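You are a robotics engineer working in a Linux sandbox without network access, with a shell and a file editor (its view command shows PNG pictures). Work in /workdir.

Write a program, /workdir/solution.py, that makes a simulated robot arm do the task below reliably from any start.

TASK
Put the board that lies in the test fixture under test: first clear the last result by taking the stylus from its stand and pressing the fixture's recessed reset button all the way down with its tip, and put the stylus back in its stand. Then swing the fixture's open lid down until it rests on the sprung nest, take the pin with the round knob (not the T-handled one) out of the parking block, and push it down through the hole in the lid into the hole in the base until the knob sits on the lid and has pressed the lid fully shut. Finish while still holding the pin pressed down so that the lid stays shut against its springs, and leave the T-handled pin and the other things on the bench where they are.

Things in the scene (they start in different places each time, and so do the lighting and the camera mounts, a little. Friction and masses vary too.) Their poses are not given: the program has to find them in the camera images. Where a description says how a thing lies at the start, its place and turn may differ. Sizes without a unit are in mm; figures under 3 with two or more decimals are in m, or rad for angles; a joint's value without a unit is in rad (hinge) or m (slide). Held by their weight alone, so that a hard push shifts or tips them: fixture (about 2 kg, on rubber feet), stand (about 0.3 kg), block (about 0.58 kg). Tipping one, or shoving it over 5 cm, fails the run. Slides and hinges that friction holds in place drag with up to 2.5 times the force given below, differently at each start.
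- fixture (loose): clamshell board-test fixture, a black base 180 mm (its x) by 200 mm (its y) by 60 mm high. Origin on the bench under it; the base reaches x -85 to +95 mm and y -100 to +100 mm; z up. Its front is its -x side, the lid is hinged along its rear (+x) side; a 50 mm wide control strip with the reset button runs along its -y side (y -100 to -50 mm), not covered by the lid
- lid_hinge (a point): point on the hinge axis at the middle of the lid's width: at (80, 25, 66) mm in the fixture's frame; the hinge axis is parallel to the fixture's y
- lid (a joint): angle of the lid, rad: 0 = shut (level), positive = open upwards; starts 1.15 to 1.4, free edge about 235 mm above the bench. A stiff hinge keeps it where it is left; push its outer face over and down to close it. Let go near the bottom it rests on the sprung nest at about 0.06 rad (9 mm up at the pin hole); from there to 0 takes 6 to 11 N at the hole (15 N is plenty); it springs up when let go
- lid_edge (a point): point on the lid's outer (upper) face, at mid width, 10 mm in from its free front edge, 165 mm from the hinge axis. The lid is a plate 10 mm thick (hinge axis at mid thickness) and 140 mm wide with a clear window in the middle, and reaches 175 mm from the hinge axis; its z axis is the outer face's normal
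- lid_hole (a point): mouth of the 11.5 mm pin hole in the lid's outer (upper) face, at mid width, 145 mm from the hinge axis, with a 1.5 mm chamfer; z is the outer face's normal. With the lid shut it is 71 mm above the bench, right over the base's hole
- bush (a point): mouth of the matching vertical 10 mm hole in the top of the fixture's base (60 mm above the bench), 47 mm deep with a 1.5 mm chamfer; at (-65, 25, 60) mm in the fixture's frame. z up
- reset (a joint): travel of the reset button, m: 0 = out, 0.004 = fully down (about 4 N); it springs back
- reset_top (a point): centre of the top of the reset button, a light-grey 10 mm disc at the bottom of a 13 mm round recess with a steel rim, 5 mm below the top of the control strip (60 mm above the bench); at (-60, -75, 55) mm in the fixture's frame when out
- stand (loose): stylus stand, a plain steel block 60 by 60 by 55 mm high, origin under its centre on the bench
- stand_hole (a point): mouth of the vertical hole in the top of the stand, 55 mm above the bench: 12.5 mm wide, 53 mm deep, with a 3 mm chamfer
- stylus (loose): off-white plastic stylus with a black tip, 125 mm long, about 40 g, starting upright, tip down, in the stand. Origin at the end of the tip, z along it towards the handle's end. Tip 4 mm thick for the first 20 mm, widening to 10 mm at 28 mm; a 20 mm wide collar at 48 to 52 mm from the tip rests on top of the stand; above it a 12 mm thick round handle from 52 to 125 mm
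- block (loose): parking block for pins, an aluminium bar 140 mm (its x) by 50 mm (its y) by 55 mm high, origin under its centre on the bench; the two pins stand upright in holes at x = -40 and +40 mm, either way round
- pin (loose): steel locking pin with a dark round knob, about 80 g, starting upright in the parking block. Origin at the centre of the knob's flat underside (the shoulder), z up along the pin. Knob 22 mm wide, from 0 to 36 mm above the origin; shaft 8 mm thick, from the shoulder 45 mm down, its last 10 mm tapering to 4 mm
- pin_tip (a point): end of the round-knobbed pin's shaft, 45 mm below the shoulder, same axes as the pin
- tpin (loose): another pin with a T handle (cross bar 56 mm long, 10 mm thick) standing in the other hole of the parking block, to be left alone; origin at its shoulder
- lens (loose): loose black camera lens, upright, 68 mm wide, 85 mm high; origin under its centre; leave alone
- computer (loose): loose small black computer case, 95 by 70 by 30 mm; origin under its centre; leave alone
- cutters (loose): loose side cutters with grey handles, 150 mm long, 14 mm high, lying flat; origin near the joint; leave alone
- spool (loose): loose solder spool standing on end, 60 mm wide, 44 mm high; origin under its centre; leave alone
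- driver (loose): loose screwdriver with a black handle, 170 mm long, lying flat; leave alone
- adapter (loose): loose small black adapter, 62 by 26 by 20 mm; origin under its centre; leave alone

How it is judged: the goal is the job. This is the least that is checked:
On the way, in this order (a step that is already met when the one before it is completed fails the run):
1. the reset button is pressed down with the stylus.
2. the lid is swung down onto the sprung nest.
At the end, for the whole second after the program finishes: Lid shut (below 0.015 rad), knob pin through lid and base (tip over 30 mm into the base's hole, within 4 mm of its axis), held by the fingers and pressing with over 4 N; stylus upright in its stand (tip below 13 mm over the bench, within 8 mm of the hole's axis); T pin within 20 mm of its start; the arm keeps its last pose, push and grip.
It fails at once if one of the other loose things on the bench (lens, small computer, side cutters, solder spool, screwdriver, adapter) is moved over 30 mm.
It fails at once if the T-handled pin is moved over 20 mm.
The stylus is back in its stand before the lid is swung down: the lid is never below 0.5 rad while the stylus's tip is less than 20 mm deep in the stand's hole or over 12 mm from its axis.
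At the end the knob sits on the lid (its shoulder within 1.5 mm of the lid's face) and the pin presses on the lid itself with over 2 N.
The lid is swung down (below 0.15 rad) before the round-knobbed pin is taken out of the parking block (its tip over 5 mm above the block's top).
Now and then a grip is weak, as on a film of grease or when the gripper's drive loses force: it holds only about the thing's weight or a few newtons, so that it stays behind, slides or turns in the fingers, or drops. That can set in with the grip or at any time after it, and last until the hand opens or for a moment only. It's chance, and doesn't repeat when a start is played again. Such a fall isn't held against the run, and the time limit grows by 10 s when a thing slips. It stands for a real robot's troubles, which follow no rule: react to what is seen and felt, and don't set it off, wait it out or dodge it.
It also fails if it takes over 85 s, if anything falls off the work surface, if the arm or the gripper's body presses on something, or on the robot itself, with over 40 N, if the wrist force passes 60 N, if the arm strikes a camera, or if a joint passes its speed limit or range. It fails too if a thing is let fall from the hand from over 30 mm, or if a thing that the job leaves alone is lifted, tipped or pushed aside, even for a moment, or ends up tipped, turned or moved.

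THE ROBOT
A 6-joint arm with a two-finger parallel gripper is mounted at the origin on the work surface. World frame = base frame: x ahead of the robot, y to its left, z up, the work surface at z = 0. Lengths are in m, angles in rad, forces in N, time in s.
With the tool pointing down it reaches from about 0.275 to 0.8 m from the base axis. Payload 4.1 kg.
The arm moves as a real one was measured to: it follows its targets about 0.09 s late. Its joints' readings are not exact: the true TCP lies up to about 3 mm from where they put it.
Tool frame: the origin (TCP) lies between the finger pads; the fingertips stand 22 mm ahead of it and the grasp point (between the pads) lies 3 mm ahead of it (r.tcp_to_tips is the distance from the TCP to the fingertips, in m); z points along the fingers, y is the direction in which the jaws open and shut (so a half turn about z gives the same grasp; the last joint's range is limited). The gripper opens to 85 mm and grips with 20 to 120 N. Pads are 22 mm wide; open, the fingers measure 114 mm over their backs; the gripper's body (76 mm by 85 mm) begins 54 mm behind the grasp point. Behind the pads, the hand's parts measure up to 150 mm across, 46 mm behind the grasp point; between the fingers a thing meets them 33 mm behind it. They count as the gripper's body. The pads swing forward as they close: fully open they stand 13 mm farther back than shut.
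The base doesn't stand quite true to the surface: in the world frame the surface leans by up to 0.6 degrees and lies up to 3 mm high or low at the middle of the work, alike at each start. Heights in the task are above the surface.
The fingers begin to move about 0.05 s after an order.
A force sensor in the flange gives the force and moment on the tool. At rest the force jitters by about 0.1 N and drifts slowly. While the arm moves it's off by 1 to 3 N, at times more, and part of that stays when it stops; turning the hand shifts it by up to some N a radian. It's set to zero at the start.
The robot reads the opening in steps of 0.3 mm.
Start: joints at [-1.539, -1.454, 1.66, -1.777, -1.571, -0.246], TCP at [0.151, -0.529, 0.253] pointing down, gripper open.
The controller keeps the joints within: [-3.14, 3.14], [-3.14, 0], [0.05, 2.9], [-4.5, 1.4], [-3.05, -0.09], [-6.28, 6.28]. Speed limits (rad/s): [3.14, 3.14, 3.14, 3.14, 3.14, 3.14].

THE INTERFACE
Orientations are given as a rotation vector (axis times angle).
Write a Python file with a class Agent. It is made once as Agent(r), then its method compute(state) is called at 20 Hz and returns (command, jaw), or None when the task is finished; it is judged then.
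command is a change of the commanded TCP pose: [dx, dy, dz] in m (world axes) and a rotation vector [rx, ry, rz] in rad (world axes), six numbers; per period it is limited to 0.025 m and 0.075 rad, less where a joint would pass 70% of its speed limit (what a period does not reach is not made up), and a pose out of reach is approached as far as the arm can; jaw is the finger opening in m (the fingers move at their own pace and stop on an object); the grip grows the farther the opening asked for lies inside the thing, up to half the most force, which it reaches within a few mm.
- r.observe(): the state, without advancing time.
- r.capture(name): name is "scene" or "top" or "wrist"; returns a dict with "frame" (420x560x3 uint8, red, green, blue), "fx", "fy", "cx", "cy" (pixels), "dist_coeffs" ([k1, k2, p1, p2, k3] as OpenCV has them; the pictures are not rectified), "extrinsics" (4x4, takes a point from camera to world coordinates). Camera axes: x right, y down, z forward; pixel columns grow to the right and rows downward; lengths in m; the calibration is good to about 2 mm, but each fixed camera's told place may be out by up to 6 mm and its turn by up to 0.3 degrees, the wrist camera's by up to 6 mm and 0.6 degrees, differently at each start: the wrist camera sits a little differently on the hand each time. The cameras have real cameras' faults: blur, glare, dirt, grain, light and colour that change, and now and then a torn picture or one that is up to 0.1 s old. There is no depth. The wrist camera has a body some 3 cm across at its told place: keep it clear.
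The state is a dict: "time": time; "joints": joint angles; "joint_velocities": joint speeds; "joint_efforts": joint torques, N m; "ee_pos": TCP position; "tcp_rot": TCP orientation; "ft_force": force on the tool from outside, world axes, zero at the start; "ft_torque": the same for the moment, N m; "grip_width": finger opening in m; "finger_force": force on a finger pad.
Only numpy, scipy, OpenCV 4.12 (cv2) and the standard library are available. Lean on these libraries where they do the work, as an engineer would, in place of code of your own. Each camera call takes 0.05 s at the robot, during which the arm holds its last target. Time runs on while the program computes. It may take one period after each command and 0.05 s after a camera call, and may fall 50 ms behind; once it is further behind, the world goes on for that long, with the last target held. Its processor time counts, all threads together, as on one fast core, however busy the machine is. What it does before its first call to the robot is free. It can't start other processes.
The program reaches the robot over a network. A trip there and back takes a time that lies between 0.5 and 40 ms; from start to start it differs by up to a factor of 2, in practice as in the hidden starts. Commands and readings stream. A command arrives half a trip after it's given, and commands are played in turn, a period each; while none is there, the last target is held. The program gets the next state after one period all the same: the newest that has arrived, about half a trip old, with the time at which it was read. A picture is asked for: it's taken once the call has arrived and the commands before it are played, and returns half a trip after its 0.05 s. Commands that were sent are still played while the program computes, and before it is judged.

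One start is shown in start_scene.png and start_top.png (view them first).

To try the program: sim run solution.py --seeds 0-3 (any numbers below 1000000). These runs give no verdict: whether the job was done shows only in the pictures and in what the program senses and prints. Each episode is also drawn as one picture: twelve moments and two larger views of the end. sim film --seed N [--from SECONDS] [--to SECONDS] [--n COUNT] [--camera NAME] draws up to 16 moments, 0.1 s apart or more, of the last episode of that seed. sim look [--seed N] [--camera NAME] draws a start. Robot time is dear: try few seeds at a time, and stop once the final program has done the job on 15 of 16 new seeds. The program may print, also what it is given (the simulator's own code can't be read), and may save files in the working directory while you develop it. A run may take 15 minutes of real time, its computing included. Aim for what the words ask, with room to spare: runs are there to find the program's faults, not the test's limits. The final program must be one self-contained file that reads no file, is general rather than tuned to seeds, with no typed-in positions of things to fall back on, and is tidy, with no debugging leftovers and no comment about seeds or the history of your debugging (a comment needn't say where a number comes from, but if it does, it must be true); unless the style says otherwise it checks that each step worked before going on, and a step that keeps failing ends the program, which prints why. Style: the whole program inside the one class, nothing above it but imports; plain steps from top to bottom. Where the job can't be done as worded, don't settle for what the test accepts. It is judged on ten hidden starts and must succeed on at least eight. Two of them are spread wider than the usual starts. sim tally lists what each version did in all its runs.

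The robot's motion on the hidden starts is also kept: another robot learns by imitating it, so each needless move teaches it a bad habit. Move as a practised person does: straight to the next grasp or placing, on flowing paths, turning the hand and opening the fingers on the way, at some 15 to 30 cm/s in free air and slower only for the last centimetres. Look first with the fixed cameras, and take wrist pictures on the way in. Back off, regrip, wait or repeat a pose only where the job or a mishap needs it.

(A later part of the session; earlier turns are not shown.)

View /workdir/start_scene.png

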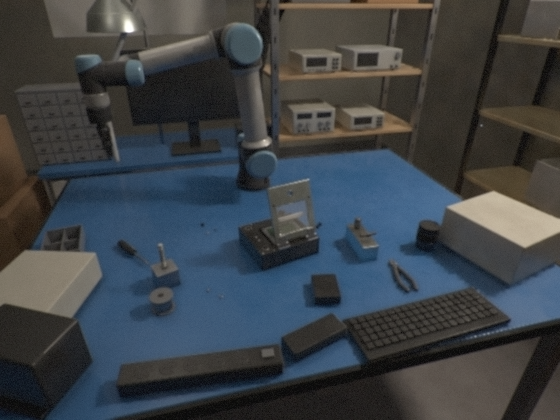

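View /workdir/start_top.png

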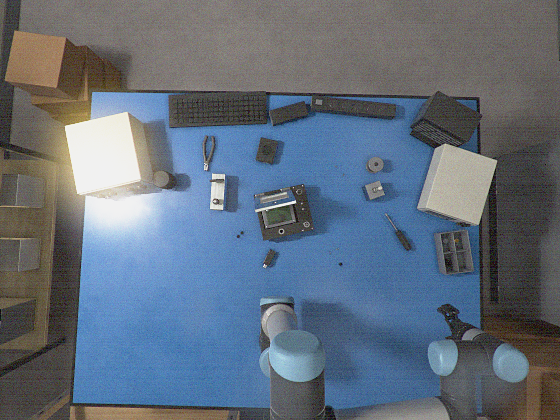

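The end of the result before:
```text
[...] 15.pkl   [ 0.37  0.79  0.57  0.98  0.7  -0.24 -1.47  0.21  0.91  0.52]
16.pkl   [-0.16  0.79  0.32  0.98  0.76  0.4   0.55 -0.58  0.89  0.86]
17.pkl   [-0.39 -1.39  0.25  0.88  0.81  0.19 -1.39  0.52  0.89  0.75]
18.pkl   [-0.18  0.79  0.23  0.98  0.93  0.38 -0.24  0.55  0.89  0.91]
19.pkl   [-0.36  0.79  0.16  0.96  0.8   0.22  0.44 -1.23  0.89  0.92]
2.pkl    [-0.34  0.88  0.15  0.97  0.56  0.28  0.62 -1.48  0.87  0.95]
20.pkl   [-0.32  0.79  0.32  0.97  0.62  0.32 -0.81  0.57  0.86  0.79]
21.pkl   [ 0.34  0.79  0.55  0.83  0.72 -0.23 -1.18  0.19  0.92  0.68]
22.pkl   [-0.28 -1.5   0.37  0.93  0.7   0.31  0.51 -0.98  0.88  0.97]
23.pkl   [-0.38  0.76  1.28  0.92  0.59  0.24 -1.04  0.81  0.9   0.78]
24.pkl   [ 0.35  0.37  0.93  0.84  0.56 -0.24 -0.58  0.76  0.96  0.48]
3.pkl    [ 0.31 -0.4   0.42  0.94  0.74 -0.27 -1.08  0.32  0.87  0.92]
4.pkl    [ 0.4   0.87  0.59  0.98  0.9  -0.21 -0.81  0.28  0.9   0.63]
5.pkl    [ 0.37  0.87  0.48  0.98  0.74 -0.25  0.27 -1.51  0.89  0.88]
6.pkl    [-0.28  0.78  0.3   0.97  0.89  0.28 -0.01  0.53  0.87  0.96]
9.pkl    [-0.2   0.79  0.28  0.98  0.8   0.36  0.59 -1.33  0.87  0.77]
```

```bash
cd /workdir/dev; python3 - <<'E'
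from common import *
ims=[]
for t,z in ((12,.093),(17,.093),(22,.093),(2,.134),(17,.134),(13,.134)):
    d=pickle.load(open('/workdir/data/r_%s.pkl'%t,'rb'))
    i=[f for f in d['F'] if f['by']=='sight' and abs(f['c'][2]-z)<.005][0]['pic'];F=[f for f in d['F'] if f['pic']==i]
    k=5 if z<.1 else 8;o=(F[0]['uv'].mean(0)-[300/k,400/k]).astype(int)
    im=cv2.resize(d['pics'][i]['frame'][o[1]:o[1]+800//k,o[0]:o[0]+600//k],None,fx=k,fy=k,interpolation=cv2.INTER_CUBIC)
    for f in F:
        for p in f['uv']: cv2.circle(im,tuple(((p-o+.5)*k).astype(int)),2,(255,0,0),-1)
    ims.append(im)
save('../v.png',mont(ims,3))
E
```

View /workdir/v.png

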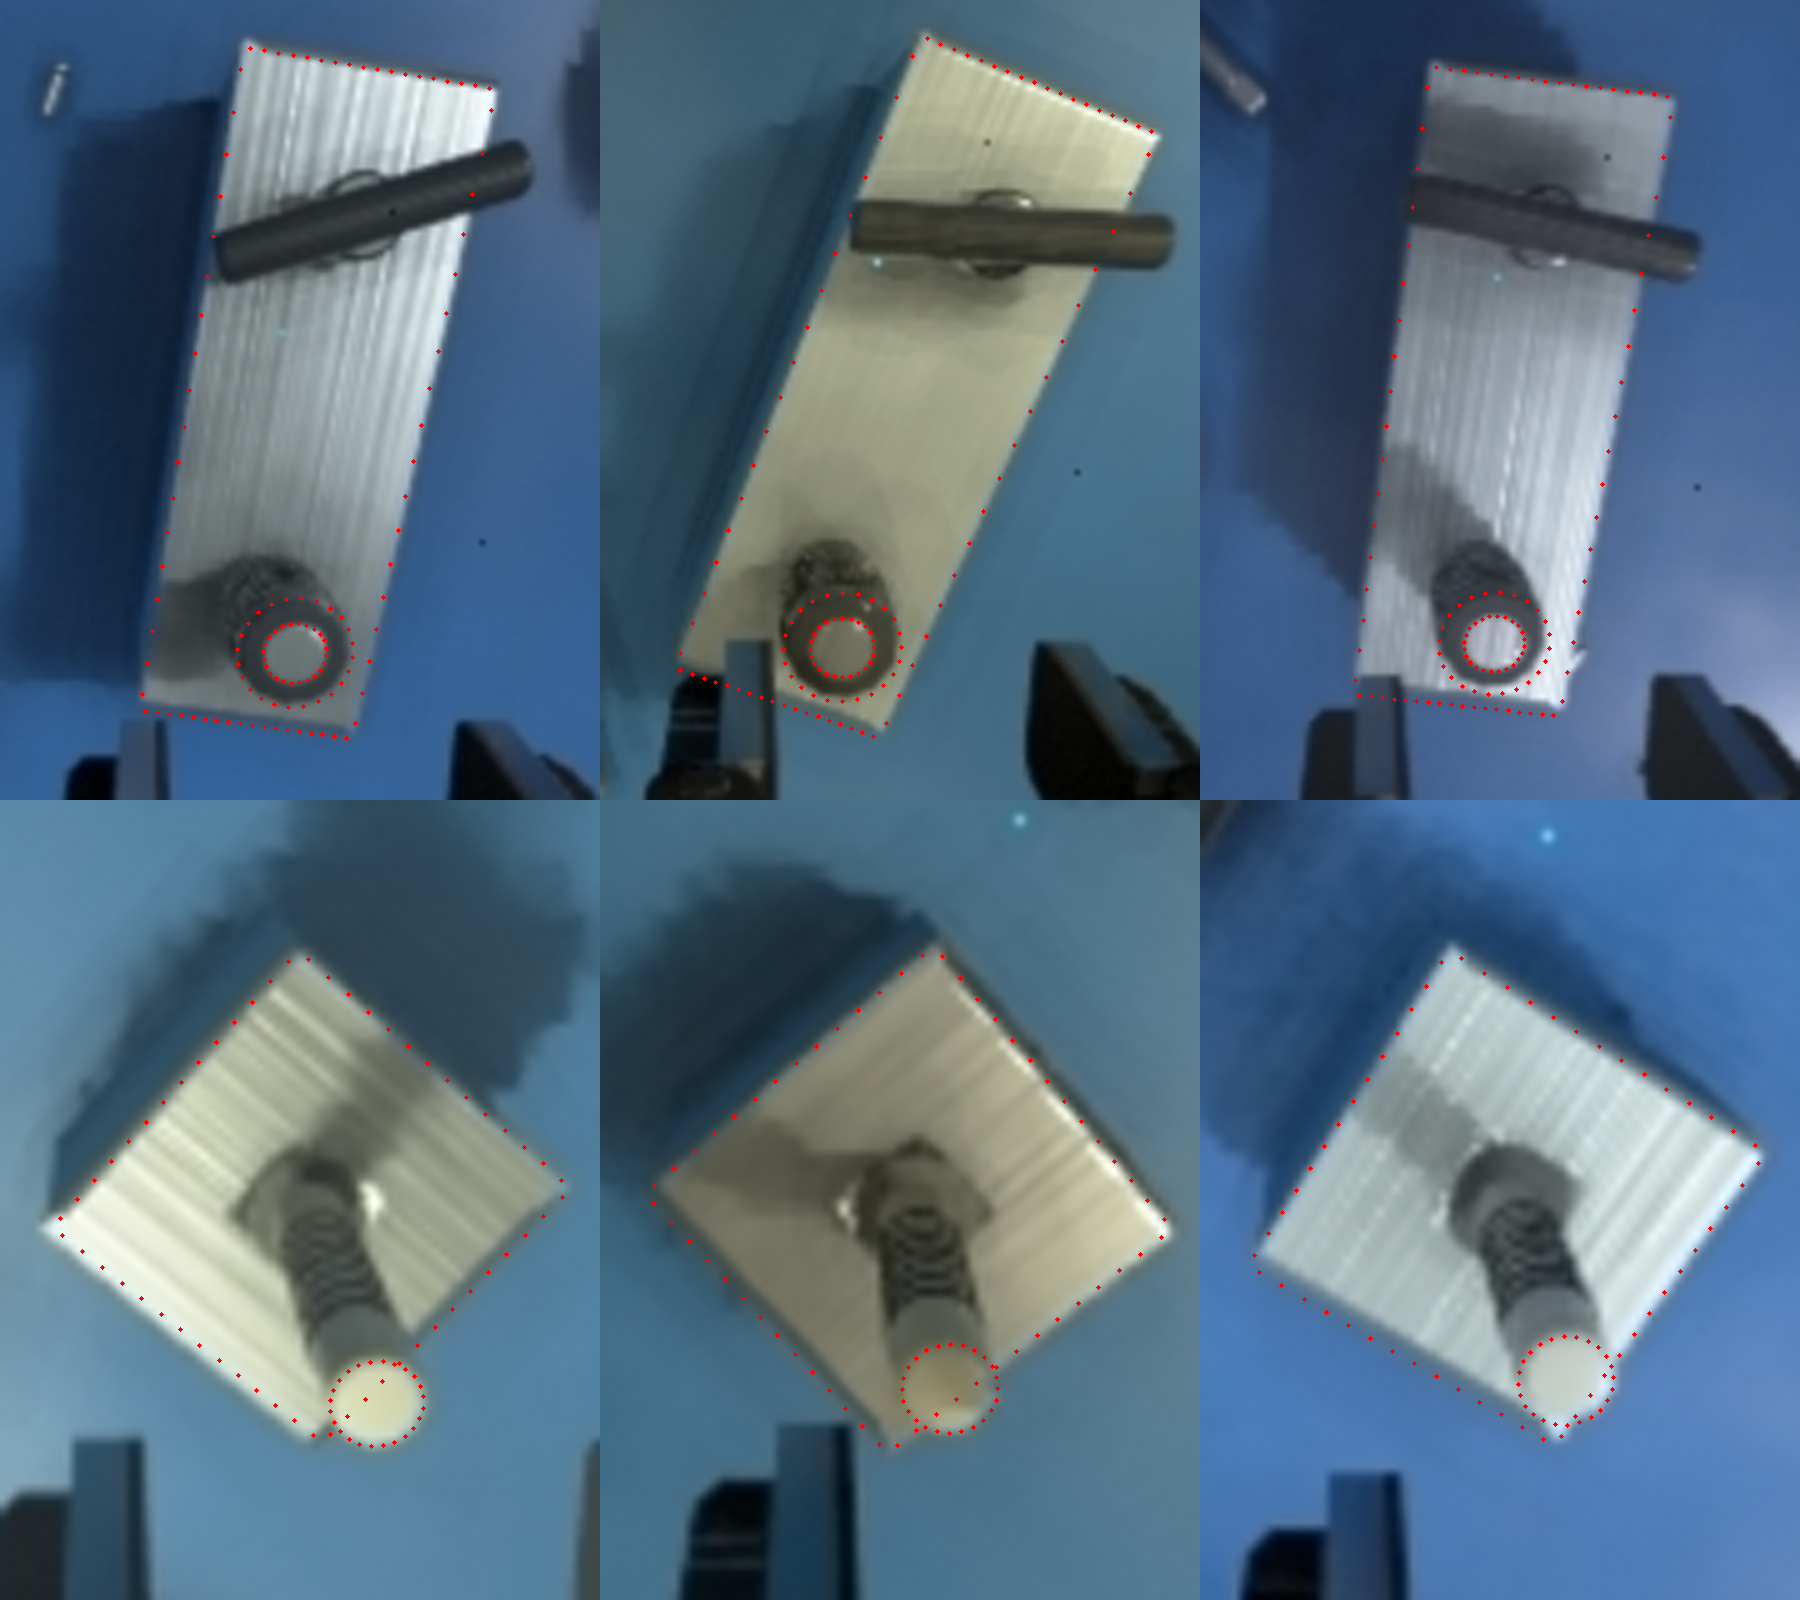

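```bash
cd /workdir; cat > solution.py <<'E'
import itertools
from collections import deque
from types import SimpleNamespace

import cv2
import numpy as np
from scipy.interpolate import BSpline
from scipy.ndimage import gaussian_filter1d
from scipy.optimize import least_squares
from scipy.spatial import cKDTree
from scipy.spatial.transform import Rotation


class Agent:
    """Resets the test fixture with the stylus, swings its lid down and pins it shut.

    The job is a generator, run(), that yields one command per period. The hand always points
    down, so its pose is a position and a yaw (the heading of the camera's side). The fixture,
    stand and block are "bodies"; the stylus and pin are "things". Outlines are arrays of "edges",
    one row per point: position, direction along the outline, kind of contrast.
    """

    PERIOD = 0.05
    SPEED, LOOK_SPEED, ACCEL, TURN_RATE = 0.28, 0.07, 0.9, 1.1
    OPEN = 0.038  # finger opening of the empty hand
    FIRM = 20.0  # a pad force below this is a weak grip
    BENCH = 0.002  # first guess of the surface's height in the world frame
    STYLUS_YAW = -2.3  # from the fixture's x; keeps knuckles and camera away from the open lid
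    TRIES, GRIP_TRIES = 4, 6
    UP = np.array([0.0, 0.0, 1.0])
    ON_BENCH, BRIGHT, DARK = 0, 1, 2  # inside an edge it is less blue, brighter or darker

    class Failed(Exception):
        """The job cannot go on."""

    class Slipped(Exception):
        """The thing has to be gripped again."""

    def __init__(self, r):
        cv2.setNumThreads(1)
        self.r = r
        self.make_models()
        self.state = r.observe()
        self.forces = deque(maxlen=9)
        self.unloaded = np.zeros(3)
        self.pos = np.array(self.state["ee_pos"])
        self.rot = Rotation.from_rotvec(self.state["tcp_rot"])
        self.yaw = self.rot.as_euler("ZYX")[0]
        self.jaw = self.OPEN
        self.speed = 0.0
        self.held = None
        self.mount = self.told_mount = None
        self.lid_angles = (1.15, 1.27, 1.4)  # where the lid may stand
        self.job = self.run()

    def compute(self, state):
        self.state = state
        self.forces.append(state["ft_force"])
        try:
            return next(self.job, None)
        except self.Failed as why:
            self.say(f"giving up: {why}")
            return None

    def say(self, text):
        print(f"{self.state['time']:.1f} s: {text}")

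    # ------------------------------------------------------------------ the job

    def run(self):
        self.calibrate_wrist_camera()
        self.survey()
        yield from self.holding(self.stylus, self.press_reset)
        yield from self.holding(self.stylus, self.return_stylus)
        yield from self.close_lid()
        yield from self.holding(self.pin, self.lock_lid)
        self.say("done: the pin holds the lid shut")

    def press_reset(self):
        stylus, fixture = self.stylus, self.fixture
        pressed = self.at(fixture, self.recess.place) + (stylus.reach - self.recess.depth) * self.UP
        yaw = self.free_yaw(stylus, pressed, fixture.yaw + self.STYLUS_YAW)
        met, beyond = yield from self.insert(self.recess, yaw)
        if not met or beyond > 0.006 or self.state["finger_force"] < self.FIRM:
            self.say("the grip on the stylus is weak: gripping afresh while it stands on the button")
            self.jaw = stylus.width + 0.01
            yield from self.hold(3)
            yield from self.grip(stylus)
            yield from self.glide(self.pos + 0.005 * self.UP)
            yield from self.hold(6)
            if not (yield from self.push(self.pos[2] - 0.008, self.recess.force, self.recess.speed)):
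                raise self.Failed("the reset button does not go down")
        yield from self.hold(2)

    def return_stylus(self):
        yield from self.insert(self.stand_hole, self.stylus.yaw)
        yield from self.release()

    def close_lid(self):
        """Come in behind the lid and sweep both fingertips round its hinge, down to the nest."""
        fixture, yaw = self.fixture, self.fixture.yaw - np.pi
        angles = np.linspace(1.52, 0.05, 80)
        speeds = np.interp(angles, [0.11, 0.26, 1.52], [0.04, 0.2, 0.16])
        pad_corner_to_tcp = [0.011, 0, self.tips(self.OPEN)]
        fixture.edges = self.shut_edges
        for _ in range(2):
            arc = self.at(fixture, [self.on_lid(a, 0.158) + pad_corner_to_tcp for a in angles])
            path, yaws = self.route(0.162, arc[0], yaw, self.turn(fixture.yaw).apply([0.025, 0, 0.01]))
            unloaded = self.state["ft_force"]
            for command in self.follow(np.vstack([path, arc]), np.r_[yaws, np.full(len(arc), yaw)],
                                       np.r_[np.full(len(path), self.SPEED), speeds]):
                yield command
                if np.linalg.norm(self.state["ft_force"] - unloaded) > 25:
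                    break
            yield from self.glide(self.pos + 0.035 * self.UP, self.LOOK_SPEED)
            if any(self.locate(self.look("wrist"), fixture, 0.012) > 0.55 for _ in range(self.TRIES)):
                self.lid_angles = (0.06,)
                return
            self.speed = 0.0
        raise self.Failed("the lid is not down on the nest")

    def lock_lid(self):
        pin, fixture, hole = self.pin, self.fixture, self.lid_hole
        try:
            if pin.home is fixture:
                met, beyond = (yield from self.push(self.pos[2] - 0.003, hole.force, hole.speed)), 0.0
            else:
                met, beyond = yield from self.insert(hole, self.yaw)
        finally:
            if np.hypot(*(self.pos - self.at(fixture, hole.place))[:2]) < 0.012:
                pin.home, pin.seat = fixture, hole.place - 0.045 * self.UP  # let go, it stands in the lid
        yield from self.hold(5)
        # Fingertips down on the lid would mean that the knob has slid up and no longer presses.
        tips_over_lid = self.state["ee_pos"][2] - self.tips(pin.width) - (fixture.pos[2] + 0.071)
        pressing = met and self.state["ft_force"][2] - self.unloaded[2] > 13
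        if not (pressing and beyond > -0.006 and 0.004 < tips_over_lid < 0.026
                and self.state["finger_force"] > self.FIRM):
            raise self.Slipped("the pin is not pressed home in a firm grip")

    # ------------------------------------------------------------------ handling things

    def holding(self, thing, step):
        """Do a step with a thing in the hand, taking it first, and again after a slip."""
        for _ in range(self.GRIP_TRIES):
            try:
                if not self.held:
                    if not self.over_seat(thing, 0.02):
                        yield from self.approach(thing)
                    if step == self.return_stylus:  # the slip has left it in its stand
                        return
                    yield from self.glide(thing.grasp)
                    yield from self.grip(thing)
                    thing.reach = thing.length - thing.bite
                yield from step()
                return
            except self.Slipped as why:
                self.say(why)
                self.held = None
                if self.state["grip_width"] > thing.width - 0.004 and self.over_seat(thing, 0.06):
                    yield from self.push(thing.grasp[2], 5.0, 0.05, overrun=0.0)
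                yield from self.release()
        raise self.Failed(f"the {thing.name} keeps slipping")

    def over_seat(self, thing, height):
        """Whether the hand is straight above where it took the thing, by less than the height."""
        off = self.pos - thing.grasp
        return np.hypot(*off[:2]) < 0.003 and off[2] < height

    def approach(self, thing):
        """Go above the upright thing and see exactly where to grasp it."""
        wish = self.fixture.yaw + self.STYLUS_YAW if thing is self.stylus else self.yaw
        in_doubt = thing is self.pin or thing.grasp.any()
        for _ in range(2 if thing.home is self.block else 1):
            place = thing.seat + thing.length * self.UP
            top = self.at(thing.home, place)
            thing.yaw = self.free_yaw(thing, top - thing.bite * self.UP, wish)
            yield from self.travel(0.13, top + 0.053 * self.UP, thing.yaw)
            top = yield from self.sight(thing.home, thing.top, place, in_doubt)
            if top is not None:
                thing.grasp = top - thing.bite * self.UP
                return
            thing.seat[0] *= -1  # the block's other hole
        raise self.Failed(f"the {thing.name} is not standing in the {thing.home.name}")

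    def grip(self, thing):
        yield from self.set_jaw(thing.width - 0.008)
        if abs(self.state["grip_width"] - thing.width) > 0.0035 or self.state["finger_force"] < self.FIRM:
            raise self.Slipped(f"the fingers have no firm hold of the {thing.name}")
        self.held = thing

    def release(self):
        self.held = None
        yield from self.set_jaw(self.OPEN)

    def insert(self, hole, yaw):
        """Carry the held thing to a hole and push its tip in.

        Returns whether the hole's force was met, and how far the hand went beyond its depth.
        A tip stopped near the mouth has missed: it is tried again to either side, along the one
        direction in which it can swing between the pads.
        """
        thing = self.held
        above = self.at(hole.body, hole.place) + (thing.reach + 0.04) * self.UP
        yield from self.travel(thing.reach + 0.08, above, yaw)
        for aside in (0, 0.005, -0.005, 0.01, -0.01):
            mouth = yield from self.sight(hole.body, hole.rim, hole.place, False)
            if mouth is None:
                raise self.Failed(f"the wrist camera does not show the {hole.body.name}")
            touch = mouth + self.turn(yaw).apply([aside, 0, thing.reach])
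            yield from self.glide(touch + 0.005 * self.UP, 0.025)
            met = yield from self.push(touch[2] - hole.depth, hole.force, hole.speed)
            reached = touch[2] - self.state["ee_pos"][2]
            if reached > 0.5 * hole.depth:
                return met, reached - hole.depth
            self.say(f"the {thing.name} missed the hole in the {hole.body.name}")
            yield from self.glide(np.r_[self.pos[:2], touch[2] + 0.03])
        raise self.Failed(f"the {thing.name} does not go into the hole in the {hole.body.name}")

    def sight(self, body, edges, place, must_show):
        """Return the centre of a round feature of the body below the hand, or None.

        Where glare or dirt spoils the picture, the hand shifts for another view.
        """
        grid, above = np.linspace(-0.003, 0.003, 9), self.pos
        for shift in (None, (-0.02, 0.02, 0.02), (-0.03, -0.03, 0.03)):
            if shift:
                yield from self.glide(above + self.turn(self.yaw).apply(shift))
            view = self.look("wrist")
            if self.locate(view, body, 0.021) < 0.42:
                continue
            if self.held:
                self.measure_reach(view)
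            centre = self.at(body, place)
            x, score = self.fit(view, lambda x: self.moved(edges, centre + [*x, 0]), [0.002] * 2, [grid, grid])
            if score > 0.42:
                centre[:2] += x
            elif must_show:
                continue
            if shift:
                yield from self.glide(np.r_[centre[:2], above[2]], self.LOOK_SPEED)
            return centre
        return None

    # ------------------------------------------------------------------ shapes

    def make_models(self):
        def body(name, size, edges):
            return SimpleNamespace(name=name, size=np.array(size), edges=edges, pos=np.zeros(3), yaw=0.0)

        steel_rim, lid_rim = self.circle(0.011, self.BRIGHT), self.circle(0.0065, self.DARK)
        reset, bush, mouth = np.array([-0.06, -0.075, 0.06]), [-0.065, 0.025, 0.06], self.on_lid(0.06, 0.145)
        base = np.vstack([self.rectangle(-0.085, 0.095, -0.1, 0.1, 0.06, 20), self.moved(steel_rim, reset)])
        lid = self.moved(self.rectangle(-0.175, 0, -0.07, 0.07, 0.005, 20), [0.08, 0.025, 0.066],
                         Rotation.from_rotvec([0, 0.06, 0]))
        lid[lid[:, 1] < -0.044, 6] = self.BRIGHT  # this side lies over the black control strip
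        self.shut_edges = np.vstack([base[base[:, 1] < -0.055], lid[lid[:, 0] < 0.06], self.moved(lid_rim, mouth)])
        self.fixture = body("fixture", (0.18, 0.2), np.vstack([base, self.moved(steel_rim, bush)]))
        self.stand = body("stand", (0.06, 0.06), self.rectangle(-0.03, 0.03, -0.03, 0.03, 0.055, 14))
        self.block = body("block", (0.14, 0.05), self.rectangle(-0.07, 0.07, -0.025, 0.025, 0.055, 18))

        # depth: from the mouth to where the tip stops; force: the push that shows it has stopped
        self.recess = SimpleNamespace(body=self.fixture, place=reset, rim=steel_rim, depth=0.009, force=9.0, speed=0.02)
        self.lid_hole = SimpleNamespace(body=self.fixture, place=mouth, rim=lid_rim, depth=0.054, force=16.0, speed=0.04)
        self.stand_hole = SimpleNamespace(body=self.stand, place=0.055 * self.UP, rim=self.circle(0.0075, self.DARK),
                                          depth=0.048, force=4.5, speed=0.06)

        # seat: its tip's place in its home; bite: its top end's height over the TCP when gripped;
        # reach: its tip's distance below the TCP
        knob_top = np.vstack([self.circle(0.006, self.BRIGHT), self.moved(self.circle(0.0105, self.DARK), [0, 0, -0.001])])
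        self.stylus = SimpleNamespace(name="stylus", home=self.stand, seat=0.007 * self.UP, length=0.125, width=0.012,
                                      bite=0.022, top=self.circle(0.0055, self.BRIGHT), grasp=np.zeros(3), reach=0.0)
        self.pin = SimpleNamespace(name="pin", home=self.block, seat=0.01 * self.UP, length=0.081, width=0.022,
                                   bite=0.004, top=knob_top, grasp=np.zeros(3), reach=0.0)
        shoulder = self.circle(0.011, self.DARK)[np.r_[-4:3]]
        self.held_knob = np.vstack([self.moved(knob_top, [0, 0, 0.081]), self.moved(shoulder, [0, 0, 0.045])])

    @staticmethod
    def line(a, b, count, kind):
        a, b = np.array(a, float), np.array(b, float)
        share = (np.arange(count)[:, None] + 0.5) / count
        return np.c_[a + share * (b - a), np.tile(np.r_[(b - a) / np.linalg.norm(b - a), kind], (count, 1))]

    def rectangle(self, x0, x1, y0, y1, z, count):
        corners = [(x0, y0, z), (x1, y0, z), (x1, y1, z), (x0, y1, z)]
        return np.vstack([self.line(corners[i - 1], corners[i], count, self.ON_BENCH) for i in range(4)])

    @staticmethod
    def circle(radius, kind):
        a = np.arange(24) * np.pi / 12
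        return np.c_[radius * np.cos(a), radius * np.sin(a), 0 * a, -np.sin(a), np.cos(a), 0 * a, 0 * a + kind]

    @staticmethod
    def moved(edges, shift, rotation=Rotation.identity()):
        return np.c_[rotation.apply(edges[:, :3]) + shift, rotation.apply(edges[:, 3:6]), edges[:, 6]]

    @staticmethod
    def turn(yaw):
        return Rotation.from_rotvec(np.multiply.outer(yaw, [0, 0, 1.0]))

    def pointing_down(self, yaw):
        return self.turn(yaw) * Rotation.from_rotvec([np.pi, 0, 0])

    def at(self, body, points):
        return body.pos + self.turn(body.yaw).apply(points)

    @staticmethod
    def on_lid(angle, out, across=0.0):
        """A point of the lid's outer face, in the fixture's frame."""
        c, s = np.cos(angle), np.sin(angle)
        return np.array([0.08 - out * c + 0.005 * s, 0.025 + across, 0.066 + out * s + 0.005 * c])

    def tips(self, opening):
        """How far the fingertips stand ahead of the TCP."""
        return self.r.tcp_to_tips - 0.013 * (opening / 0.085) ** 2

    # ------------------------------------------------------------------ pictures and outline fits

    def look(self, camera, count=1):
        shots = [self.r.capture(camera) for _ in range(count)]
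        shot = shots[-1]
        view = SimpleNamespace(K=np.array([[shot["fx"], 0, shot["cx"]], [0, shot["fy"], shot["cy"]], [0, 0, 1]]),
                               dist=np.array(shot["dist_coeffs"], float), pose=np.array(shot["extrinsics"]), hidden=None)
        view.image = cv2.GaussianBlur(np.mean([s["frame"] for s in shots], axis=0, dtype=np.float32), (0, 0), 0.7)
        view.red, green, blue = cv2.split(view.image)
        view.blueness = (blue - view.red) / (blue + view.red + 20)
        view.light = cv2.log(view.red + green + blue + 30)
        cues = cv2.merge([view.blueness, -0.5 * view.light, 0.5 * view.light])  # rise outwards, per kind of edge
        view.slopes = [cv2.Sobel(cues, -1, 1, 0, scale=1 / 8), cv2.Sobel(cues, -1, 0, 1, scale=1 / 8)]
        if camera == "wrist" and self.mount is not None:
            view.pose = view.pose @ np.linalg.inv(self.told_mount) @ self.mount
            view.hidden = self.hand_mask(view)
        return view

    def hand_mask(self, view):
        """The part of a wrist picture that the hand, and what it holds, may hide."""
        half, tips = self.state["grip_width"] / 2, self.tips(self.state["grip_width"])
        side = [(0.02, 0.09, -0.08), (0.02, half + 0.04, -0.03), (0.012, half + 0.011, tips), (0.012, half - 0.001, tips)]
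        if not self.held:
            side += [(-0.011, half - 0.001, tips), (0.02, 0.011, -0.04)]
        on_hand = SimpleNamespace(K=view.K, dist=view.dist, pose=self.mount)
        corners = self.project(on_hand, np.r_[np.multiply(side, [1, -1, 1]), side[::-1]])
        mask = np.zeros(view.light.shape, np.uint8)
        return cv2.fillPoly(mask, [np.r_[corners, [mask.shape[::-1], (0, len(mask))]].astype(np.int32)], 255)

    @staticmethod
    def project(view, points):
        local = (np.reshape(points, (-1, 3)) - view.pose[:3, 3]) @ view.pose[:3, :3]
        return cv2.projectPoints(local, np.zeros(3), np.zeros(3), view.K, view.dist)[0][:, 0]

    @staticmethod
    def sample(image, pixels):
        return cv2.remap(image, pixels.astype(np.float32), None, cv2.INTER_LINEAR, borderMode=cv2.BORDER_REPLICATE)

    def fit(self, view, shape, spread, grids):
        """Find the x for which the edges shape(x) lie on the picture's edges.

        The leading parameters are searched over the grids, then all are refined, with the spread
        as a prior about zero. Returns x and the share of the visible outline that matches.
        """
        def linearise(x):
            edges = shape(x)
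            pixels = self.project(view, edges[:, :3])
            along = self.project(view, edges[:, :3] + 1e-4 * edges[:, 3:6]) - pixels
            normals = np.c_[-along[:, 1], along[:, 0]] / np.linalg.norm(along, axis=1)[:, None]
            jacobian = [(self.project(view, shape(x + d)[:, :3]) - pixels) / 1e-5 for d in 1e-5 * np.eye(len(x))]
            seen = np.all((pixels > 4) & (pixels < np.array(view.light.shape[::-1]) - 5), axis=1)
            if view.hidden is not None:
                seen &= self.sample(view.hidden, pixels[None])[0] == 0
            return pixels[seen], normals[seen], np.stack(jacobian, 2)[seen], edges[seen, 6].astype(int)

        def agreement(spots, normals, kinds):
            gx, gy = (self.sample(slope, spots)[np.arange(len(kinds)), :, kinds] for slope in view.slopes)
            outwards = np.maximum(gx * normals[:, :1] + gy * normals[:, 1:], 0)
            return (outwards / np.sqrt(gx ** 2 + gy ** 2 + 0.006 ** 2)) ** 3

        spread, x = np.array(spread), np.zeros(len(spread))
        pixels, normals, jacobian, kinds = linearise(x)
        if len(pixels) < 8:
            return x, 0.0
        starts = np.array(list(itertools.product(*grids)))
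        spots = pixels[:, None] + (jacobian[:, :, :len(grids)] @ starts.T).transpose(0, 2, 1)
        x[:len(grids)] = starts[agreement(spots, normals, kinds).sum(0).argmax()]
        for span in (3.0, 2.0, 1.5):
            pixels, normals, jacobian, kinds = linearise(x)
            if len(pixels) < 8:
                return x, 0.0
            # the strongest fitting edge within the span, in pixels, along each normal
            steps = np.arange(-span - 1, span + 1.1, 0.25)
            spots = pixels[:, None] + steps[:, None] * normals[:, None]
            colours, steps = self.sample(view.image, spots), steps[2:-2]
            agree = agreement(spots[:, 2:-2], normals, kinds)
            strength = np.linalg.norm(colours[:, 4:] - colours[:, :-4], axis=2) * agree
            peak = strength.argmax(1)
            crest = np.maximum(strength - 0.6 * strength.max(1)[:, None], 1e-9) * (abs(steps - steps[peak, None]) < 1.3)
            offsets, weights = crest @ steps / crest.sum(1), agree[np.arange(len(peak)), peak]
            rates = np.einsum("nk,nkp->np", normals, jacobian) * spread
            change = least_squares(
                lambda d: np.r_[weights * np.arctan((rates @ d - offsets) * 2.5 / span) * span / 2, x / spread + d],
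                np.zeros(len(x)), method="lm", xtol=1e-3, ftol=1e-4).x
            x = x + change * spread
        return x, float(np.mean(weights * (abs(rates @ change - offsets) < 1.2)))

    def locate(self, view, body, span):
        """Correct a body's pose, which may be out by the span, and return how well it matches."""
        grid = np.linspace(-span, span, 21)
        x, score = self.fit(view, lambda x: self.moved(body.edges, body.pos + x[:3], self.turn(body.yaw + x[3])),
                            [0.02, 0.02, 0.001, 0.05], [grid, grid])
        if score >= 0.42:
            body.pos, body.yaw = body.pos + x[:3], body.yaw + x[3]
        return score

    def measure_reach(self, view):
        """See how far the held thing's tip stands out below the TCP, as it may have slid."""
        thing = self.held
        in_hand = SimpleNamespace(**{**vars(view), "pose": np.diag([1, -1, -1, 1]) @ self.mount, "hidden": None})
        reaches = thing.length + np.arange(-thing.bite - 0.022, 0.02, 0.0005)
        if thing is self.pin:
            x, score = self.fit(in_hand, lambda x: self.moved(self.held_knob, [x[1], 0, -thing.reach - x[0]]),
                                [0.05, 0.0001], [reaches - thing.reach])
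            if score > 0.45:
                thing.reach += x[0]
            return
        # The stylus's handle has seven dark rings: take the reach at which even the faintest show.
        below = np.arange(-0.03, 0.085, 0.0005)
        near_side = self.circle(0.006, self.DARK)[np.r_[-3:1], None, :3] - np.outer(below, self.UP)
        light = self.sample(view.light, self.project(in_hand, near_side).reshape(len(near_side), -1, 2)).mean(0)
        light = gaussian_filter1d(light, 1) - gaussian_filter1d(light, 4)
        rings = reaches[:, None] - (0.069 + 0.006 * np.arange(7))
        over, on, under = (np.interp(rings + d, below, light) for d in (-0.003, 0, 0.003))
        faintest = np.sort(np.minimum(over, under) - on)[:, :2].mean(1)
        if faintest.max() > 0.012:
            thing.reach = reaches[faintest.argmax()]

    def calibrate_wrist_camera(self):
        """Find how the camera really sits on the hand from the outline of the open pads and the palm."""
        outline_mm = [((11, -44, 5.1), (11, -48.5, 5.1)), ((11, 48.5, 5.1), (11, 44, 5.1)),
                      ((-4, -41.9, 5.1), (9, -41.9, 5.1)), ((9, 41.9, 5.1), (-4, 41.9, 5.1)),
                      ((11, -49.3, 4), (11, -49.3, -3)), ((11, 49.3, 0), (11, 49.3, 4)),
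                      ((-8.6, 41.9, 1), (-8.6, 41.9, -15)),
                      ((11.4, -9, -52.5), (11.4, -14, -52.5)), ((11.4, 14, -52.5), (11.4, 9, -52.5)),
                      ((11.4, -15.3, -53), (11.4, -15.3, -54.2)), ((11.4, 15.3, -54.5), (11.4, 15.3, -53))]
        edges = np.vstack([self.line(a, b, 6, self.DARK) for a, b in np.array(outline_mm) / 1000])
        grid = np.linspace(-0.008, 0.008, 15)
        tool = np.eye(4)
        tool[:3, :3], tool[:3, 3] = self.rot.as_matrix(), self.pos
        for good_enough in (0.75, 0.65, 0.55, 0.45):
            view = self.look("wrist")
            view.pose = self.told_mount = np.linalg.inv(tool) @ view.pose
            eye = self.told_mount[:3, 3]
            x, score = self.fit(view, lambda x: self.moved(self.moved(edges, -eye - x[:3]), eye, Rotation.from_rotvec(-x[3:])),
                                [0.008] * 3 + [0.005] * 3, [grid, grid, grid[1::3]])
            if score > good_enough:
                self.mount = self.told_mount.copy()
                self.mount[:3, :3] = Rotation.from_rotvec(x[3:]).as_matrix() @ self.mount[:3, :3]
                self.mount[:3, 3] += x[:3]
                return
        raise self.Failed("the wrist camera does not show the fingers")

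    # ------------------------------------------------------------------ first look at the bench

    def survey(self):
        """Find the bodies' rectangular tops with the fixed cameras, looking again while in doubt."""
        bodies, sureness = (self.fixture, self.block, self.stand), np.zeros(3)
        corner, cell, size = np.array([0.2, -0.57]), 0.003, (220, 380)  # the bench ahead of the robot
        for camera in ("top", "top", "scene"):
            view = self.look(camera, 2)
            blueness, red = (self.plan_view(view, image, [*corner, 0.056], cell, size) for image in (view.blueness, view.red))
            facing = self.facing_maps(blueness)
            metallic = np.clip(2.5 * (cv2.blur(red, (13, 13)) / (np.median(red) + 1) - 0.9), 0.2, 1)
            free = np.ones_like(red)
            for i, body in enumerate(bodies):
                if sureness[i] < 0.6:
                    prior = free if body is self.fixture else free * metallic
                    spot, yaw, score = self.find_rectangle(facing, body.size / cell, prior)
                    if score > sureness[i]:
                        body.pos, body.yaw, sureness[i] = np.r_[corner + cell * spot, self.BENCH], yaw, score
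                        self.orient(view, body)
                cv2.circle(free, ((body.pos[:2] - corner) / cell).astype(int).tolist(), int(0.4 * max(body.size) / cell), 0, -1)
            if sureness.min() >= 0.6:
                return
        if sureness.min() < 0.4:
            raise self.Failed(f"the {bodies[sureness.argmin()].name} cannot be found")

    @staticmethod
    def plan_view(view, image, corner, cell, size):
        """The picture as seen on a level plane from above, with columns along x and rows along y."""
        rays = view.pose[:3, :3].T @ np.c_[[cell, 0, 0], [0, cell, 0], corner - view.pose[:3, 3]]
        maps = cv2.initUndistortRectifyMap(view.K, view.dist, np.linalg.inv(rays), np.eye(3), size, cv2.CV_32FC1)
        return cv2.remap(image, *maps, cv2.INTER_CUBIC, borderMode=cv2.BORDER_REPLICATE)

    @staticmethod
    def facing_maps(plan):
        """For each of 72 directions, how clearly each cell is an edge that faces that way."""
        plan = cv2.GaussianBlur(plan, (0, 0), 0.5)
        slope, angle = cv2.cartToPolar(cv2.Sobel(plan, -1, 1, 0, scale=1 / 8), cv2.Sobel(plan, -1, 0, 1, scale=1 / 8))
        grain = cv2.medianBlur(np.minimum(slope * 4000, 255).astype(np.uint8), 41).astype(np.float32) / 4000
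        weight = slope / np.hypot(slope, 2 * grain + 0.002)
        return np.array([weight * cv2.pow(np.maximum(np.cos(angle - k * np.pi / 36), 0.1), 16) for k in range(72)])

    @staticmethod
    def find_rectangle(facing, size, prior):
        """The cell, yaw and score of the rectangle whose four sides all show best."""
        turns, rows, cols = facing.shape
        pad = int(np.hypot(*size) / 2) + 1
        facing = np.pad(facing, ((0, 0), (pad, pad), (pad, pad)))
        found = []
        for k in range(turns // (4 if size[0] == size[1] else 2)):
            score = prior
            for side in range(4):
                index = (k + side * turns // 4) % turns
                spots = size[side % 2] / 2 + 1j * np.linspace(-1, 1, 8) * (size[1 - side % 2] / 2 - 1.7)
                spots = np.round(spots * np.exp(2j * np.pi * index / turns)) + pad * (1 + 1j)
                score = score * (0.1 + sum(facing[index, int(s.imag):, int(s.real):][:rows, :cols] for s in spots) / 8)
            _, best, _, spot = cv2.minMaxLoc(score)
            found.append((np.array(spot), 2 * np.pi * k / turns, best ** 0.25 - 0.1))
        return max(found, key=lambda rectangle: rectangle[2])

    def orient(self, view, body):
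        """Refine a found rectangle and tell which way round the body lies."""
        if body is self.fixture:
            ways = [SimpleNamespace(edges=body.edges, yaw=yaw, pos=body.pos - self.turn(yaw).apply([0.005, 0, 0]))
                    for yaw in body.yaw % (np.pi / 2) + np.arange(-2, 2) * np.pi / 2]
            best = max(ways, key=lambda way: self.locate(view, way, 0.012))
            body.pos, body.yaw = best.pos, best.yaw
            return
        self.locate(view, body, 0.003)
        if body is self.block:
            self.pin.seat[0] = min((-0.04, 0.04), key=lambda x: self.cross_bar(view, self.at(body, [x, 0, 0.09])))

    def cross_bar(self, view, centre):
        """How clearly a dark T handle, turned any way, shows at a point."""
        spots = [[out, side, 0] for side in (0, -0.011, 0.011) for out in (-0.022, -0.018, 0.018, 0.022)]
        spots = np.array([centre + self.turn(a).apply(spots) for a in np.arange(24) * np.pi / 24])
        light = self.sample(view.light, self.project(view, spots)[None]).reshape(24, 3, 4)
        return (light[:, 1:].mean(1) - light[:, 0]).mean(1).max()

    # ------------------------------------------------------------------ keeping clear

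    def obstacles(self, but):
        """Points on the fixture, its lid, the T pin and the standing things but one."""
        def box(x, y, z):
            return list(itertools.product(*(np.linspace(a, b, int((b - a) / 0.012) + 2) for a, b in (x, y)), z))

        lid = [self.on_lid(a, out, across) for out, across, a in box((0.02, 0.175), (-0.07, 0.07), self.lid_angles)]
        points = [self.at(self.fixture, lid + box((-0.085, 0.095), (-0.1, 0.1), [0.06]))]
        if self.pin.home is self.block:
            points.append(self.at(self.block, box((-0.028, 0.028), (-0.028, 0.028), [0.095]) - self.pin.seat * [1, 0, 0]))
        for thing in (self.stylus, self.pin):
            if thing is not but:
                points.append(self.at(thing.home, thing.seat + np.outer(np.linspace(0.05, thing.length, 8), self.UP)))
        return cKDTree(np.vstack(points))

    def clearance(self, obstacles, path, yaws):
        """The room round the hand, taken as balls (x, y, z, radius), at each pose of a path."""
        half = (self.held.width if self.held else self.OPEN) / 2
        balls = [(0, 0, -0.085, 0.05), (0, 0, -0.14, 0.05), (0, 0, -0.2, 0.06), (*self.mount[:3, 3], 0.028)]
        for side in (-1, 1):
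            balls += [(0, side * (half + 0.005), 0.008, 0.014), (0, side * (half + 0.012), -0.02, 0.02),
                      (0, side * 0.048, -0.048, 0.025), (0, side * 0.04, -0.08, 0.027)]
        if self.held:
            balls += [(0, 0, share * self.held.reach, 0.01) for share in (0.5, 0.7, 0.9)]
        balls = np.array(balls)
        centres = path[:, None] + balls[:, :3] @ self.pointing_down(yaws).as_matrix().transpose(0, 2, 1)
        return (obstacles.query(centres, distance_upper_bound=0.1)[0] - balls[:, 3]).min(1).clip(max=0.04)

    def free_yaw(self, thing, low, wish):
        """The yaw nearest the wish with which the hand has room to come straight down to a point."""
        obstacles, shaft = self.obstacles(thing), low + np.outer(np.linspace(0, 0.09, 5), self.UP)
        yaws = wish + np.array(sorted(np.arange(-15, 16) * 0.2, key=abs))
        return max(yaws, key=lambda yaw: min(self.clearance(obstacles, shaft, np.full(5, yaw)).min(), 0.022))

    def route(self, clear_height, goal, yaw, lead):
        """The shortest clear curve that first rises to a height and reaches the goal from goal + lead."""
        start = np.r_[self.pos[:2], max(self.pos[2], clear_height)]
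        span = np.linalg.norm((goal - start)[:2])
        scale = min(1.0, span / 0.08)
        lead = goal + scale * lead
        lift = start + np.clip(lead[2] - start[2], 0, 0.05) * scale * self.UP
        side = np.cross(self.UP, goal - start) / max(span, 1e-6)
        curve = BSpline([0, 0, 0, 1, 2, 3, 3, 3], np.eye(5), 2)(np.linspace(0, 3, 91))
        paths = [curve @ [start, lift, lift + share * (lead - lift) + bow * side + rise * self.UP, lead, goal]
                 for share in (0.5, 0.15, 0.85) for bow in np.arange(-6, 7) * 0.04 for rise in (0, 0.03, 0.06, 0.1, 0.15)]
        obstacles, tried = self.obstacles(self.held), []
        for path in sorted(paths, key=lambda path: self.arc_length(path)[-1]):
            run, radius = self.arc_length(path), np.hypot(path[:, 0], path[:, 1])
            yaws = self.yaw + (yaw - self.yaw) * self.ease(run / max(run[-1], 1e-9))
            room = self.clearance(obstacles, path[::3], yaws[::3])
            wanted = np.minimum(room[0] + 0.15 * run, room[-1] + 0.15 * (run[-1] - run))[::3].clip(max=0.03) - 0.005
            spare = min((room - wanted).min(), max(0.78, radius[-1] + 0.015) - radius.max(), radius.min() - 0.28)
            tried.append((spare, room.min(), path, yaws))
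            if spare >= 0:
                break
        _, room, path, yaws = max(tried, key=lambda way: way[0])
        if room < -0.01:
            raise self.Failed("there is no free way for the hand")
        return np.vstack([np.linspace(self.pos, start, 20), path]), np.r_[np.full(20, self.yaw), yaws]

    # ------------------------------------------------------------------ moving

    @staticmethod
    def arc_length(path):
        return np.r_[0, np.cumsum(np.linalg.norm(np.diff(path, axis=0), axis=1))]

    @staticmethod
    def ease(share):
        return share * share * (3 - 2 * share)

    def step(self, pos, yaw=None):
        """One period's command to a pose, after a check of the grip."""
        if self.held and self.state["grip_width"] < self.held.width - 0.004:
            raise self.Slipped(f"the {self.held.name} slipped out of the fingers")
        if self.held and self.state["finger_force"] < self.FIRM and self.over_seat(self.held, 0.06):
            raise self.Slipped(f"the grip on the {self.held.name} is weak")
        self.yaw = self.yaw if yaw is None else yaw
        rot = self.pointing_down(self.yaw)
        command = np.r_[pos - self.pos, (rot * self.rot.inv()).as_rotvec()]
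        self.pos, self.rot = np.array(pos), rot
        return command, self.jaw

    def follow(self, path, yaws, limits, end_speed=0.0):
        """Run along a path as fast as its speed limits, its bends and the acceleration allow."""
        lever = self.SPEED / self.TURN_RATE  # makes a length of the yaw
        poses = np.c_[path, yaws * lever]
        run, keep = np.unique(self.arc_length(poses).round(7), return_index=True)
        if len(run) < 3:
            return
        poses, limits = poses[keep], np.broadcast_to(limits, len(path))[keep]
        heading = np.gradient(poses, run, axis=0)
        bend = np.linalg.norm(np.gradient(heading, run, axis=0), axis=1)
        share = np.maximum(np.linalg.norm(heading[:, :3], axis=1), abs(heading[:, 3])).clip(min=0.5)
        squared = np.minimum((limits / share) ** 2, 1.3 * self.ACCEL / (bend + 1e-6))
        squared[[0, -1]] = self.speed ** 2, end_speed ** 2
        speeds = np.sqrt((squared + 2 * self.ACCEL * abs(run[:, None] - run)).min(1))
        times = np.r_[0, np.cumsum(2 * np.diff(run) / (speeds[1:] + speeds[:-1]))]
        for t in np.linspace(0, times[-1], int(np.ceil(times[-1] / self.PERIOD)) + 1)[1:]:
            pose = np.array([np.interp(t, times, column) for column in poses.T])
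            yield self.step(pose[:3], pose[3] / lever)
        self.speed = end_speed

    def travel(self, clear_height, goal, yaw):
        """Cross to a goal and pass it going down, slowly enough for a picture."""
        path, yaws = self.route(clear_height, goal + 0.012 * self.UP, yaw, 0.018 * self.UP)
        yield from self.follow(np.vstack([path, np.linspace(path[-1], goal, 8)]), np.r_[yaws, np.full(8, yaw)],
                               self.SPEED, self.LOOK_SPEED)

    def glide(self, goal, end_speed=0.0):
        """A short move up or down, with its sideways part done early."""
        share = np.linspace(0, 1, 40)
        aside = self.ease(np.minimum(share / 0.7, 1))
        path = self.pos + np.c_[aside, aside, share] * (goal - self.pos)
        yield from self.follow(path, np.full(len(path), self.yaw), 0.15, end_speed)

    def push(self, stop_height, force, speed, overrun=0.016):
        """Go down, yielding sideways and creeping near the expected stop; return whether the force was met."""
        self.unloaded, self.speed, start = np.median(self.forces, axis=0), 0.0, self.pos[2]
        while self.pos[2] > stop_height - overrun:
            load, left = self.state["ft_force"] - self.unloaded, self.pos[2] - stop_height
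            if load[2] > force:
                return True
            if load[2] < 1.5 and left > 0.012:  # still free: follow the sensor's drift
                self.unloaded = self.unloaded + 0.2 * load.clip(-1.5, 1.5)
            rate = min(speed, max(0.025, 4 * (start - self.pos[2])), max(0.007, 7 * (left - 0.002)))
            if load[2] > 2.5:
                rate = min(rate, np.clip(0.003 * (force - load[2]), 0.004, 0.014))
            give = 3e-5 * (load[:2] - load[:2].clip(-2.5, 2.5))
            yield self.step(self.pos + [*give, -rate * self.PERIOD])
        return False

    def hold(self, periods):
        for _ in range(periods):
            yield self.step(self.pos)

    def set_jaw(self, opening):
        """Order an opening and wait until the fingers are nearly there or have stopped on a thing."""
        self.jaw, self.speed = opening, 0.0
        widths = [np.inf]
        while abs(widths[-1] - opening) > 0.003 and (len(widths) < 6 or abs(widths[-1] - widths[-3]) > 0.0007):
            yield self.step(self.pos)
            widths.append(self.state["grip_width"])
E
cat >> dev/wrap.py <<'E'
    def insert(s,h,y):
        r=yield from Base.insert(s,h,y);s.notes=getattr(s,'notes','')+' %d/%.1f/r%.1f'%(r[0],r[1]*1e3,s.held.reach*1e3);return r
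    def say(s,t):
        if str(t)[:4] in('done','givi'): t=str(t)+getattr(s,'notes','')+' gap %.1f F %s'%((s.state['ee_pos'][2]-s.tips(.022)-s.fixture.pos[2]-.071)*1e3,(s.state['ft_force']-s.unloaded).round(1))
        Base.say(s,t)
E
cd dev; python3 off.py | awk '{$4=$5=$6="";print}' | sed 's/\[[ 0-9.-]*\]//g;s/np.float64//'; sed -i 's/v.hand/v.hidden/' knob.py; python3 knob.py
cat > weak.py <<'E'

W=Agent
class Agent(W):
    on={};done=set()
    def meddle(s,o):
        for key,where,cond,jaw in (('a','press_reset/insert/push',lambda:True,.0119),('b','lock_lid/insert/push',lambda:s.pos[2]<.125,.0218)):
            if key not in s.done and where in s.where and cond(): s.on[key]=jaw;s.done.add(key)
            if key in s.on:
                if o[1]>jaw+.004: del s.on[key]
                else: return o[0],jaw
        return o
E
X=dev/weak.py T=w ./go.sh 25; python3 log.py 25w 5 10.5 3
```

```text
0 3 0.31    ] -0.27   near ([13, 281, 15], (0.0))
1 3 0.23      far ([17, 17, 19], (-0.0))
2 3 0.21    -0.23   far ([2, 4, 5], (0.0))
3 3 0.22    0.05   near ([7, 12, 10], (-0.01))
4 3 0.21      far the block cannot be found
5 3 0.24      far ([5, 8, 4], (-0.01))
6 3 0.22      near ([4, 4, 8], (-0.01))
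7 3 0.22    -0.15   near ([260, 7, 5], (0.05))
8 3 0.23    0.16   near ([16, 20, 20], (-0.01))
9 3 0.23      near ([7, 841, 1], (-0.01))
10 3 0.24    -0.20   far ([1, 271, 5], (1.57))
11 3 0.25    -0.26   near the block cannot be found
12 3 0.25      near ([14, 15, 18], (-0.0))
13 3 0.23    -0.13   near ([2, 171, 5], (-0.0))
14 3 0.23      far the block cannot be found
15 3 0.22      near the block cannot be found
16 3 0.23      near ([16, 809, 21], (-0.01))
17 3 0.22    ] -0.07   far the block cannot be found
18 3 0.22      near ([9, 792, 12], (0.0))
19 3 0.24    -0.24   near ([8, 7, 8], (0.01))
20 3 0.21    0.01   near ([8, 808, 12], (-0.0))
21 3 0.21    -0.23   near ([8, 6, 12], (0.01))
22 3 0.21      far ([271, 3, 8], (0.17))
23 3 0.23      near ([9, 699, 10], (0.01))
24 3 0.23    0.01   far ([15, 18, 18], (-0.01))
25 3 0.23    -0.07   far the block cannot be found
26 3 0.26    0.12   far ([14, 11, 20], (-0.01))
27 3 0.24      far ([11, 774, 14], (0.03))
28 3 0.24    -0.25   near ([7, 274, 8], (0.01))
29 3 0.26    -0.13   near ([13, 15, 16], (0.0))
seed 25: ran (22.27 s, 0.23 s of it while the program computed)
  peaks : {'wrist_N': 19.93, 'joint_speed': 0.51}
    21.0 s: done: the pin holds the lid shut 1/-1.8/r101.0 1/-2.1/r101.0 1/0.8/r75.4 gap 8.0 F [-3.5  0.8 20.7]
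seed 25 drawn, picture: /workdir/pics/film_62_25.png
 5.02  492.8 -189.7  173.8 y-2.57 F  -0.8   0.9  -0.3 w10.6 ff58.4 holding/press_reset/insert/insert/push
 5.17  493.0 -189.7  166.7 y-2.57 F  -1.4   0.4   1.3 w10.6 ff58.4 holding/press_reset/insert/insert/push
 5.32  493.0 -189.7  163.7 y-2.57 F  -0.3   0.6   1.2 w10.6 ff58.4 holding/press_reset/insert/insert/push
 5.47  493.0 -189.7  160.7 y-2.57 F  -0.4   1.0   0.3 w10.6 ff58.4 holding/press_reset/insert/insert/push
 5.62  493.1 -189.8  158.0 y-2.57 F  -1.0   1.2   2.8 w10.6 ff58.4 holding/press_reset/insert/insert/push
 5.77  493.1 -189.8  156.6 y-2.57 F  -1.2   0.8   5.2 w10.6 ff58.5 holding/press_reset/insert/insert/push
 5.92  493.3 -189.9  155.8 y-2.57 F  -2.1   1.8   9.6 w10.6 ff59.1 holding/press_reset/hold
 6.07  493.3 -189.9  155.5 y-2.57 F  -2.4   2.4   9.5 w10.6 ff59.2 holding/return_stylus/insert/insert/travel/follow
 6.22  493.0 -189.7  161.0 y-2.57 F   0.0   0.7   0.1 w10.6 ff58.4 holding/return_stylus/insert/insert/travel/follow
 6.37  492.9 -190.2  184.1 y-2.55 F   0.5   1.3  -1.3 w10.6 ff58.4 holding/return_stylus/insert/insert/travel/follow
 6.52  491.1 -200.7  212.8 y-2.50 F  -0.6   1.2   0.6 w10.6 ff58.4 holding/return_stylus/insert/insert/travel/follow
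 6.67  485.4 -229.4  226.6 y-2.43 F  -1.6   0.9   0.9 w10.6 ff58.4 holding/return_stylus/insert/insert/travel/follow
 6.82  477.5 -267.5  228.0 y-2.39 F  -1.3  -0.3   0.7 w10.6 ff58.4 holding/return_stylus/insert/insert/travel/follow
 6.97  471.7 -295.8  227.9 y-2.37 F  -1.0   0.8   0.8 w10.6 ff58.4 holding/return_stylus/insert/insert/travel/follow
 7.12  469.2 -308.8  221.1 y-2.37 F  -0.7  -0.0   2.2 w10.6 ff58.4 holding/return_stylus/insert/insert/travel/follow
 7.33  468.5 -310.6  198.2 y-2.37 F  -0.7   1.7   0.9 w10.6 ff58.4 holding/return_stylus/insert/insert/glide/follow
 7.48  469.6 -311.7  186.1 y-2.37 F  -1.4   1.3   1.5 w10.6 ff58.4 holding/return_stylus/insert/insert/glide/follow
 7.63  470.2 -312.4  168.2 y-2.37 F  -1.1   0.9  -1.1 w10.6 ff58.4 holding/return_stylus/insert/insert/push
 7.78  470.3 -312.4  161.2 y-2.37 F  -0.4   0.4   0.7 w10.6 ff58.4 holding/return_stylus/insert/insert/push
 7.93  470.3 -312.5  157.5 y-2.37 F  -0.6   0.1   0.8 w10.6 ff58.4 holding/return_stylus/insert/insert/push
 8.08  470.3 -312.5  153.3 y-2.37 F  -0.3   0.7   1.6 w10.6 ff58.4 holding/return_stylus/insert/insert/push
 8.23  470.4 -312.5  146.4 y-2.37 F  -0.5   0.4   1.8 w10.6 ff58.4 holding/return_stylus/insert/insert/push
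 8.38  470.3 -312.5  137.5 y-2.37 F   0.0   0.6   0.2 w10.6 ff58.4 holding/return_stylus/insert/insert/push
 8.53  470.3 -312.5  128.5 y-2.37 F  -1.3   1.5   1.3 w10.6 ff58.4 holding/return_stylus/insert/insert/push
 8.68  470.3 -312.5  119.5 y-2.37 F  -1.3   0.3   1.1 w10.6 ff58.4 holding/return_stylus/insert/insert/push
 8.83  470.3 -312.4  114.0 y-2.37 F  -0.4   0.9   0.5 w10.6 ff58.4 holding/return_stylus/insert/insert/push
 8.98  470.3 -312.5  112.3 y-2.37 F   0.0   0.4   1.1 w10.6 ff58.4 holding/return_stylus/insert/insert/push
 9.13  470.5 -312.6  111.8 y-2.37 F  -1.5   1.9  10.6 w10.6 ff59.3 holding/return_stylus/release/set_jaw
 9.28  470.3 -312.5  111.2 y-2.37 F  -0.2   0.8   1.1 w30.1 ff 0.0 holding/return_stylus/release/set_jaw
 9.43  470.3 -312.4  112.0 y-2.37 F  -0.3   0.6   0.3 w38.0 ff 0.0 close_lid
 9.58  470.2 -312.4  123.7 y-2.37 F  -0.8   0.7  -1.2 w38.0 ff 0.0 close_lid
 9.73  470.4 -312.4  155.0 y-2.39 F  -2.7   0.2   0.5 w38.0 ff 0.0 close_lid
 9.88  476.2 -306.8  195.0 y-2.45 F  -1.6  -0.6   1.1 w38.0 ff 0.0 close_lid
10.03  491.5 -291.2  230.3 y-2.55 F  -1.0   0.9   0.6 w38.0 ff 0.0 close_lid
10.18  511.6 -270.5  260.5 y-2.68 F  -0.4   0.6  -0.1 w38.0 ff 0.0 close_lid
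10.33  534.4 -247.2  286.5 y-2.82 F  -0.9   1.0   0.4 w38.0 ff 0.0 close_lid
10.48  560.6 -220.4  304.6 y-2.96 F  -2.4  -0.4   1.6 w38.0 ff 0.0 close_lid
Traceback (most recent call last):
  File "/workdir/dev/knob.py", line 10, in <module>
    f=fs[0];v=view(f);a.block.pos,a.block.yaw=d['B']['block'];l=a.locate(v,a.block);g=np.linspace(-.003,.003,9);o=[]
                                                                ~~~~~~~~^^^^^^^^^^^
TypeError: Agent.locate() missing 1 required positional argument: 'span'
```

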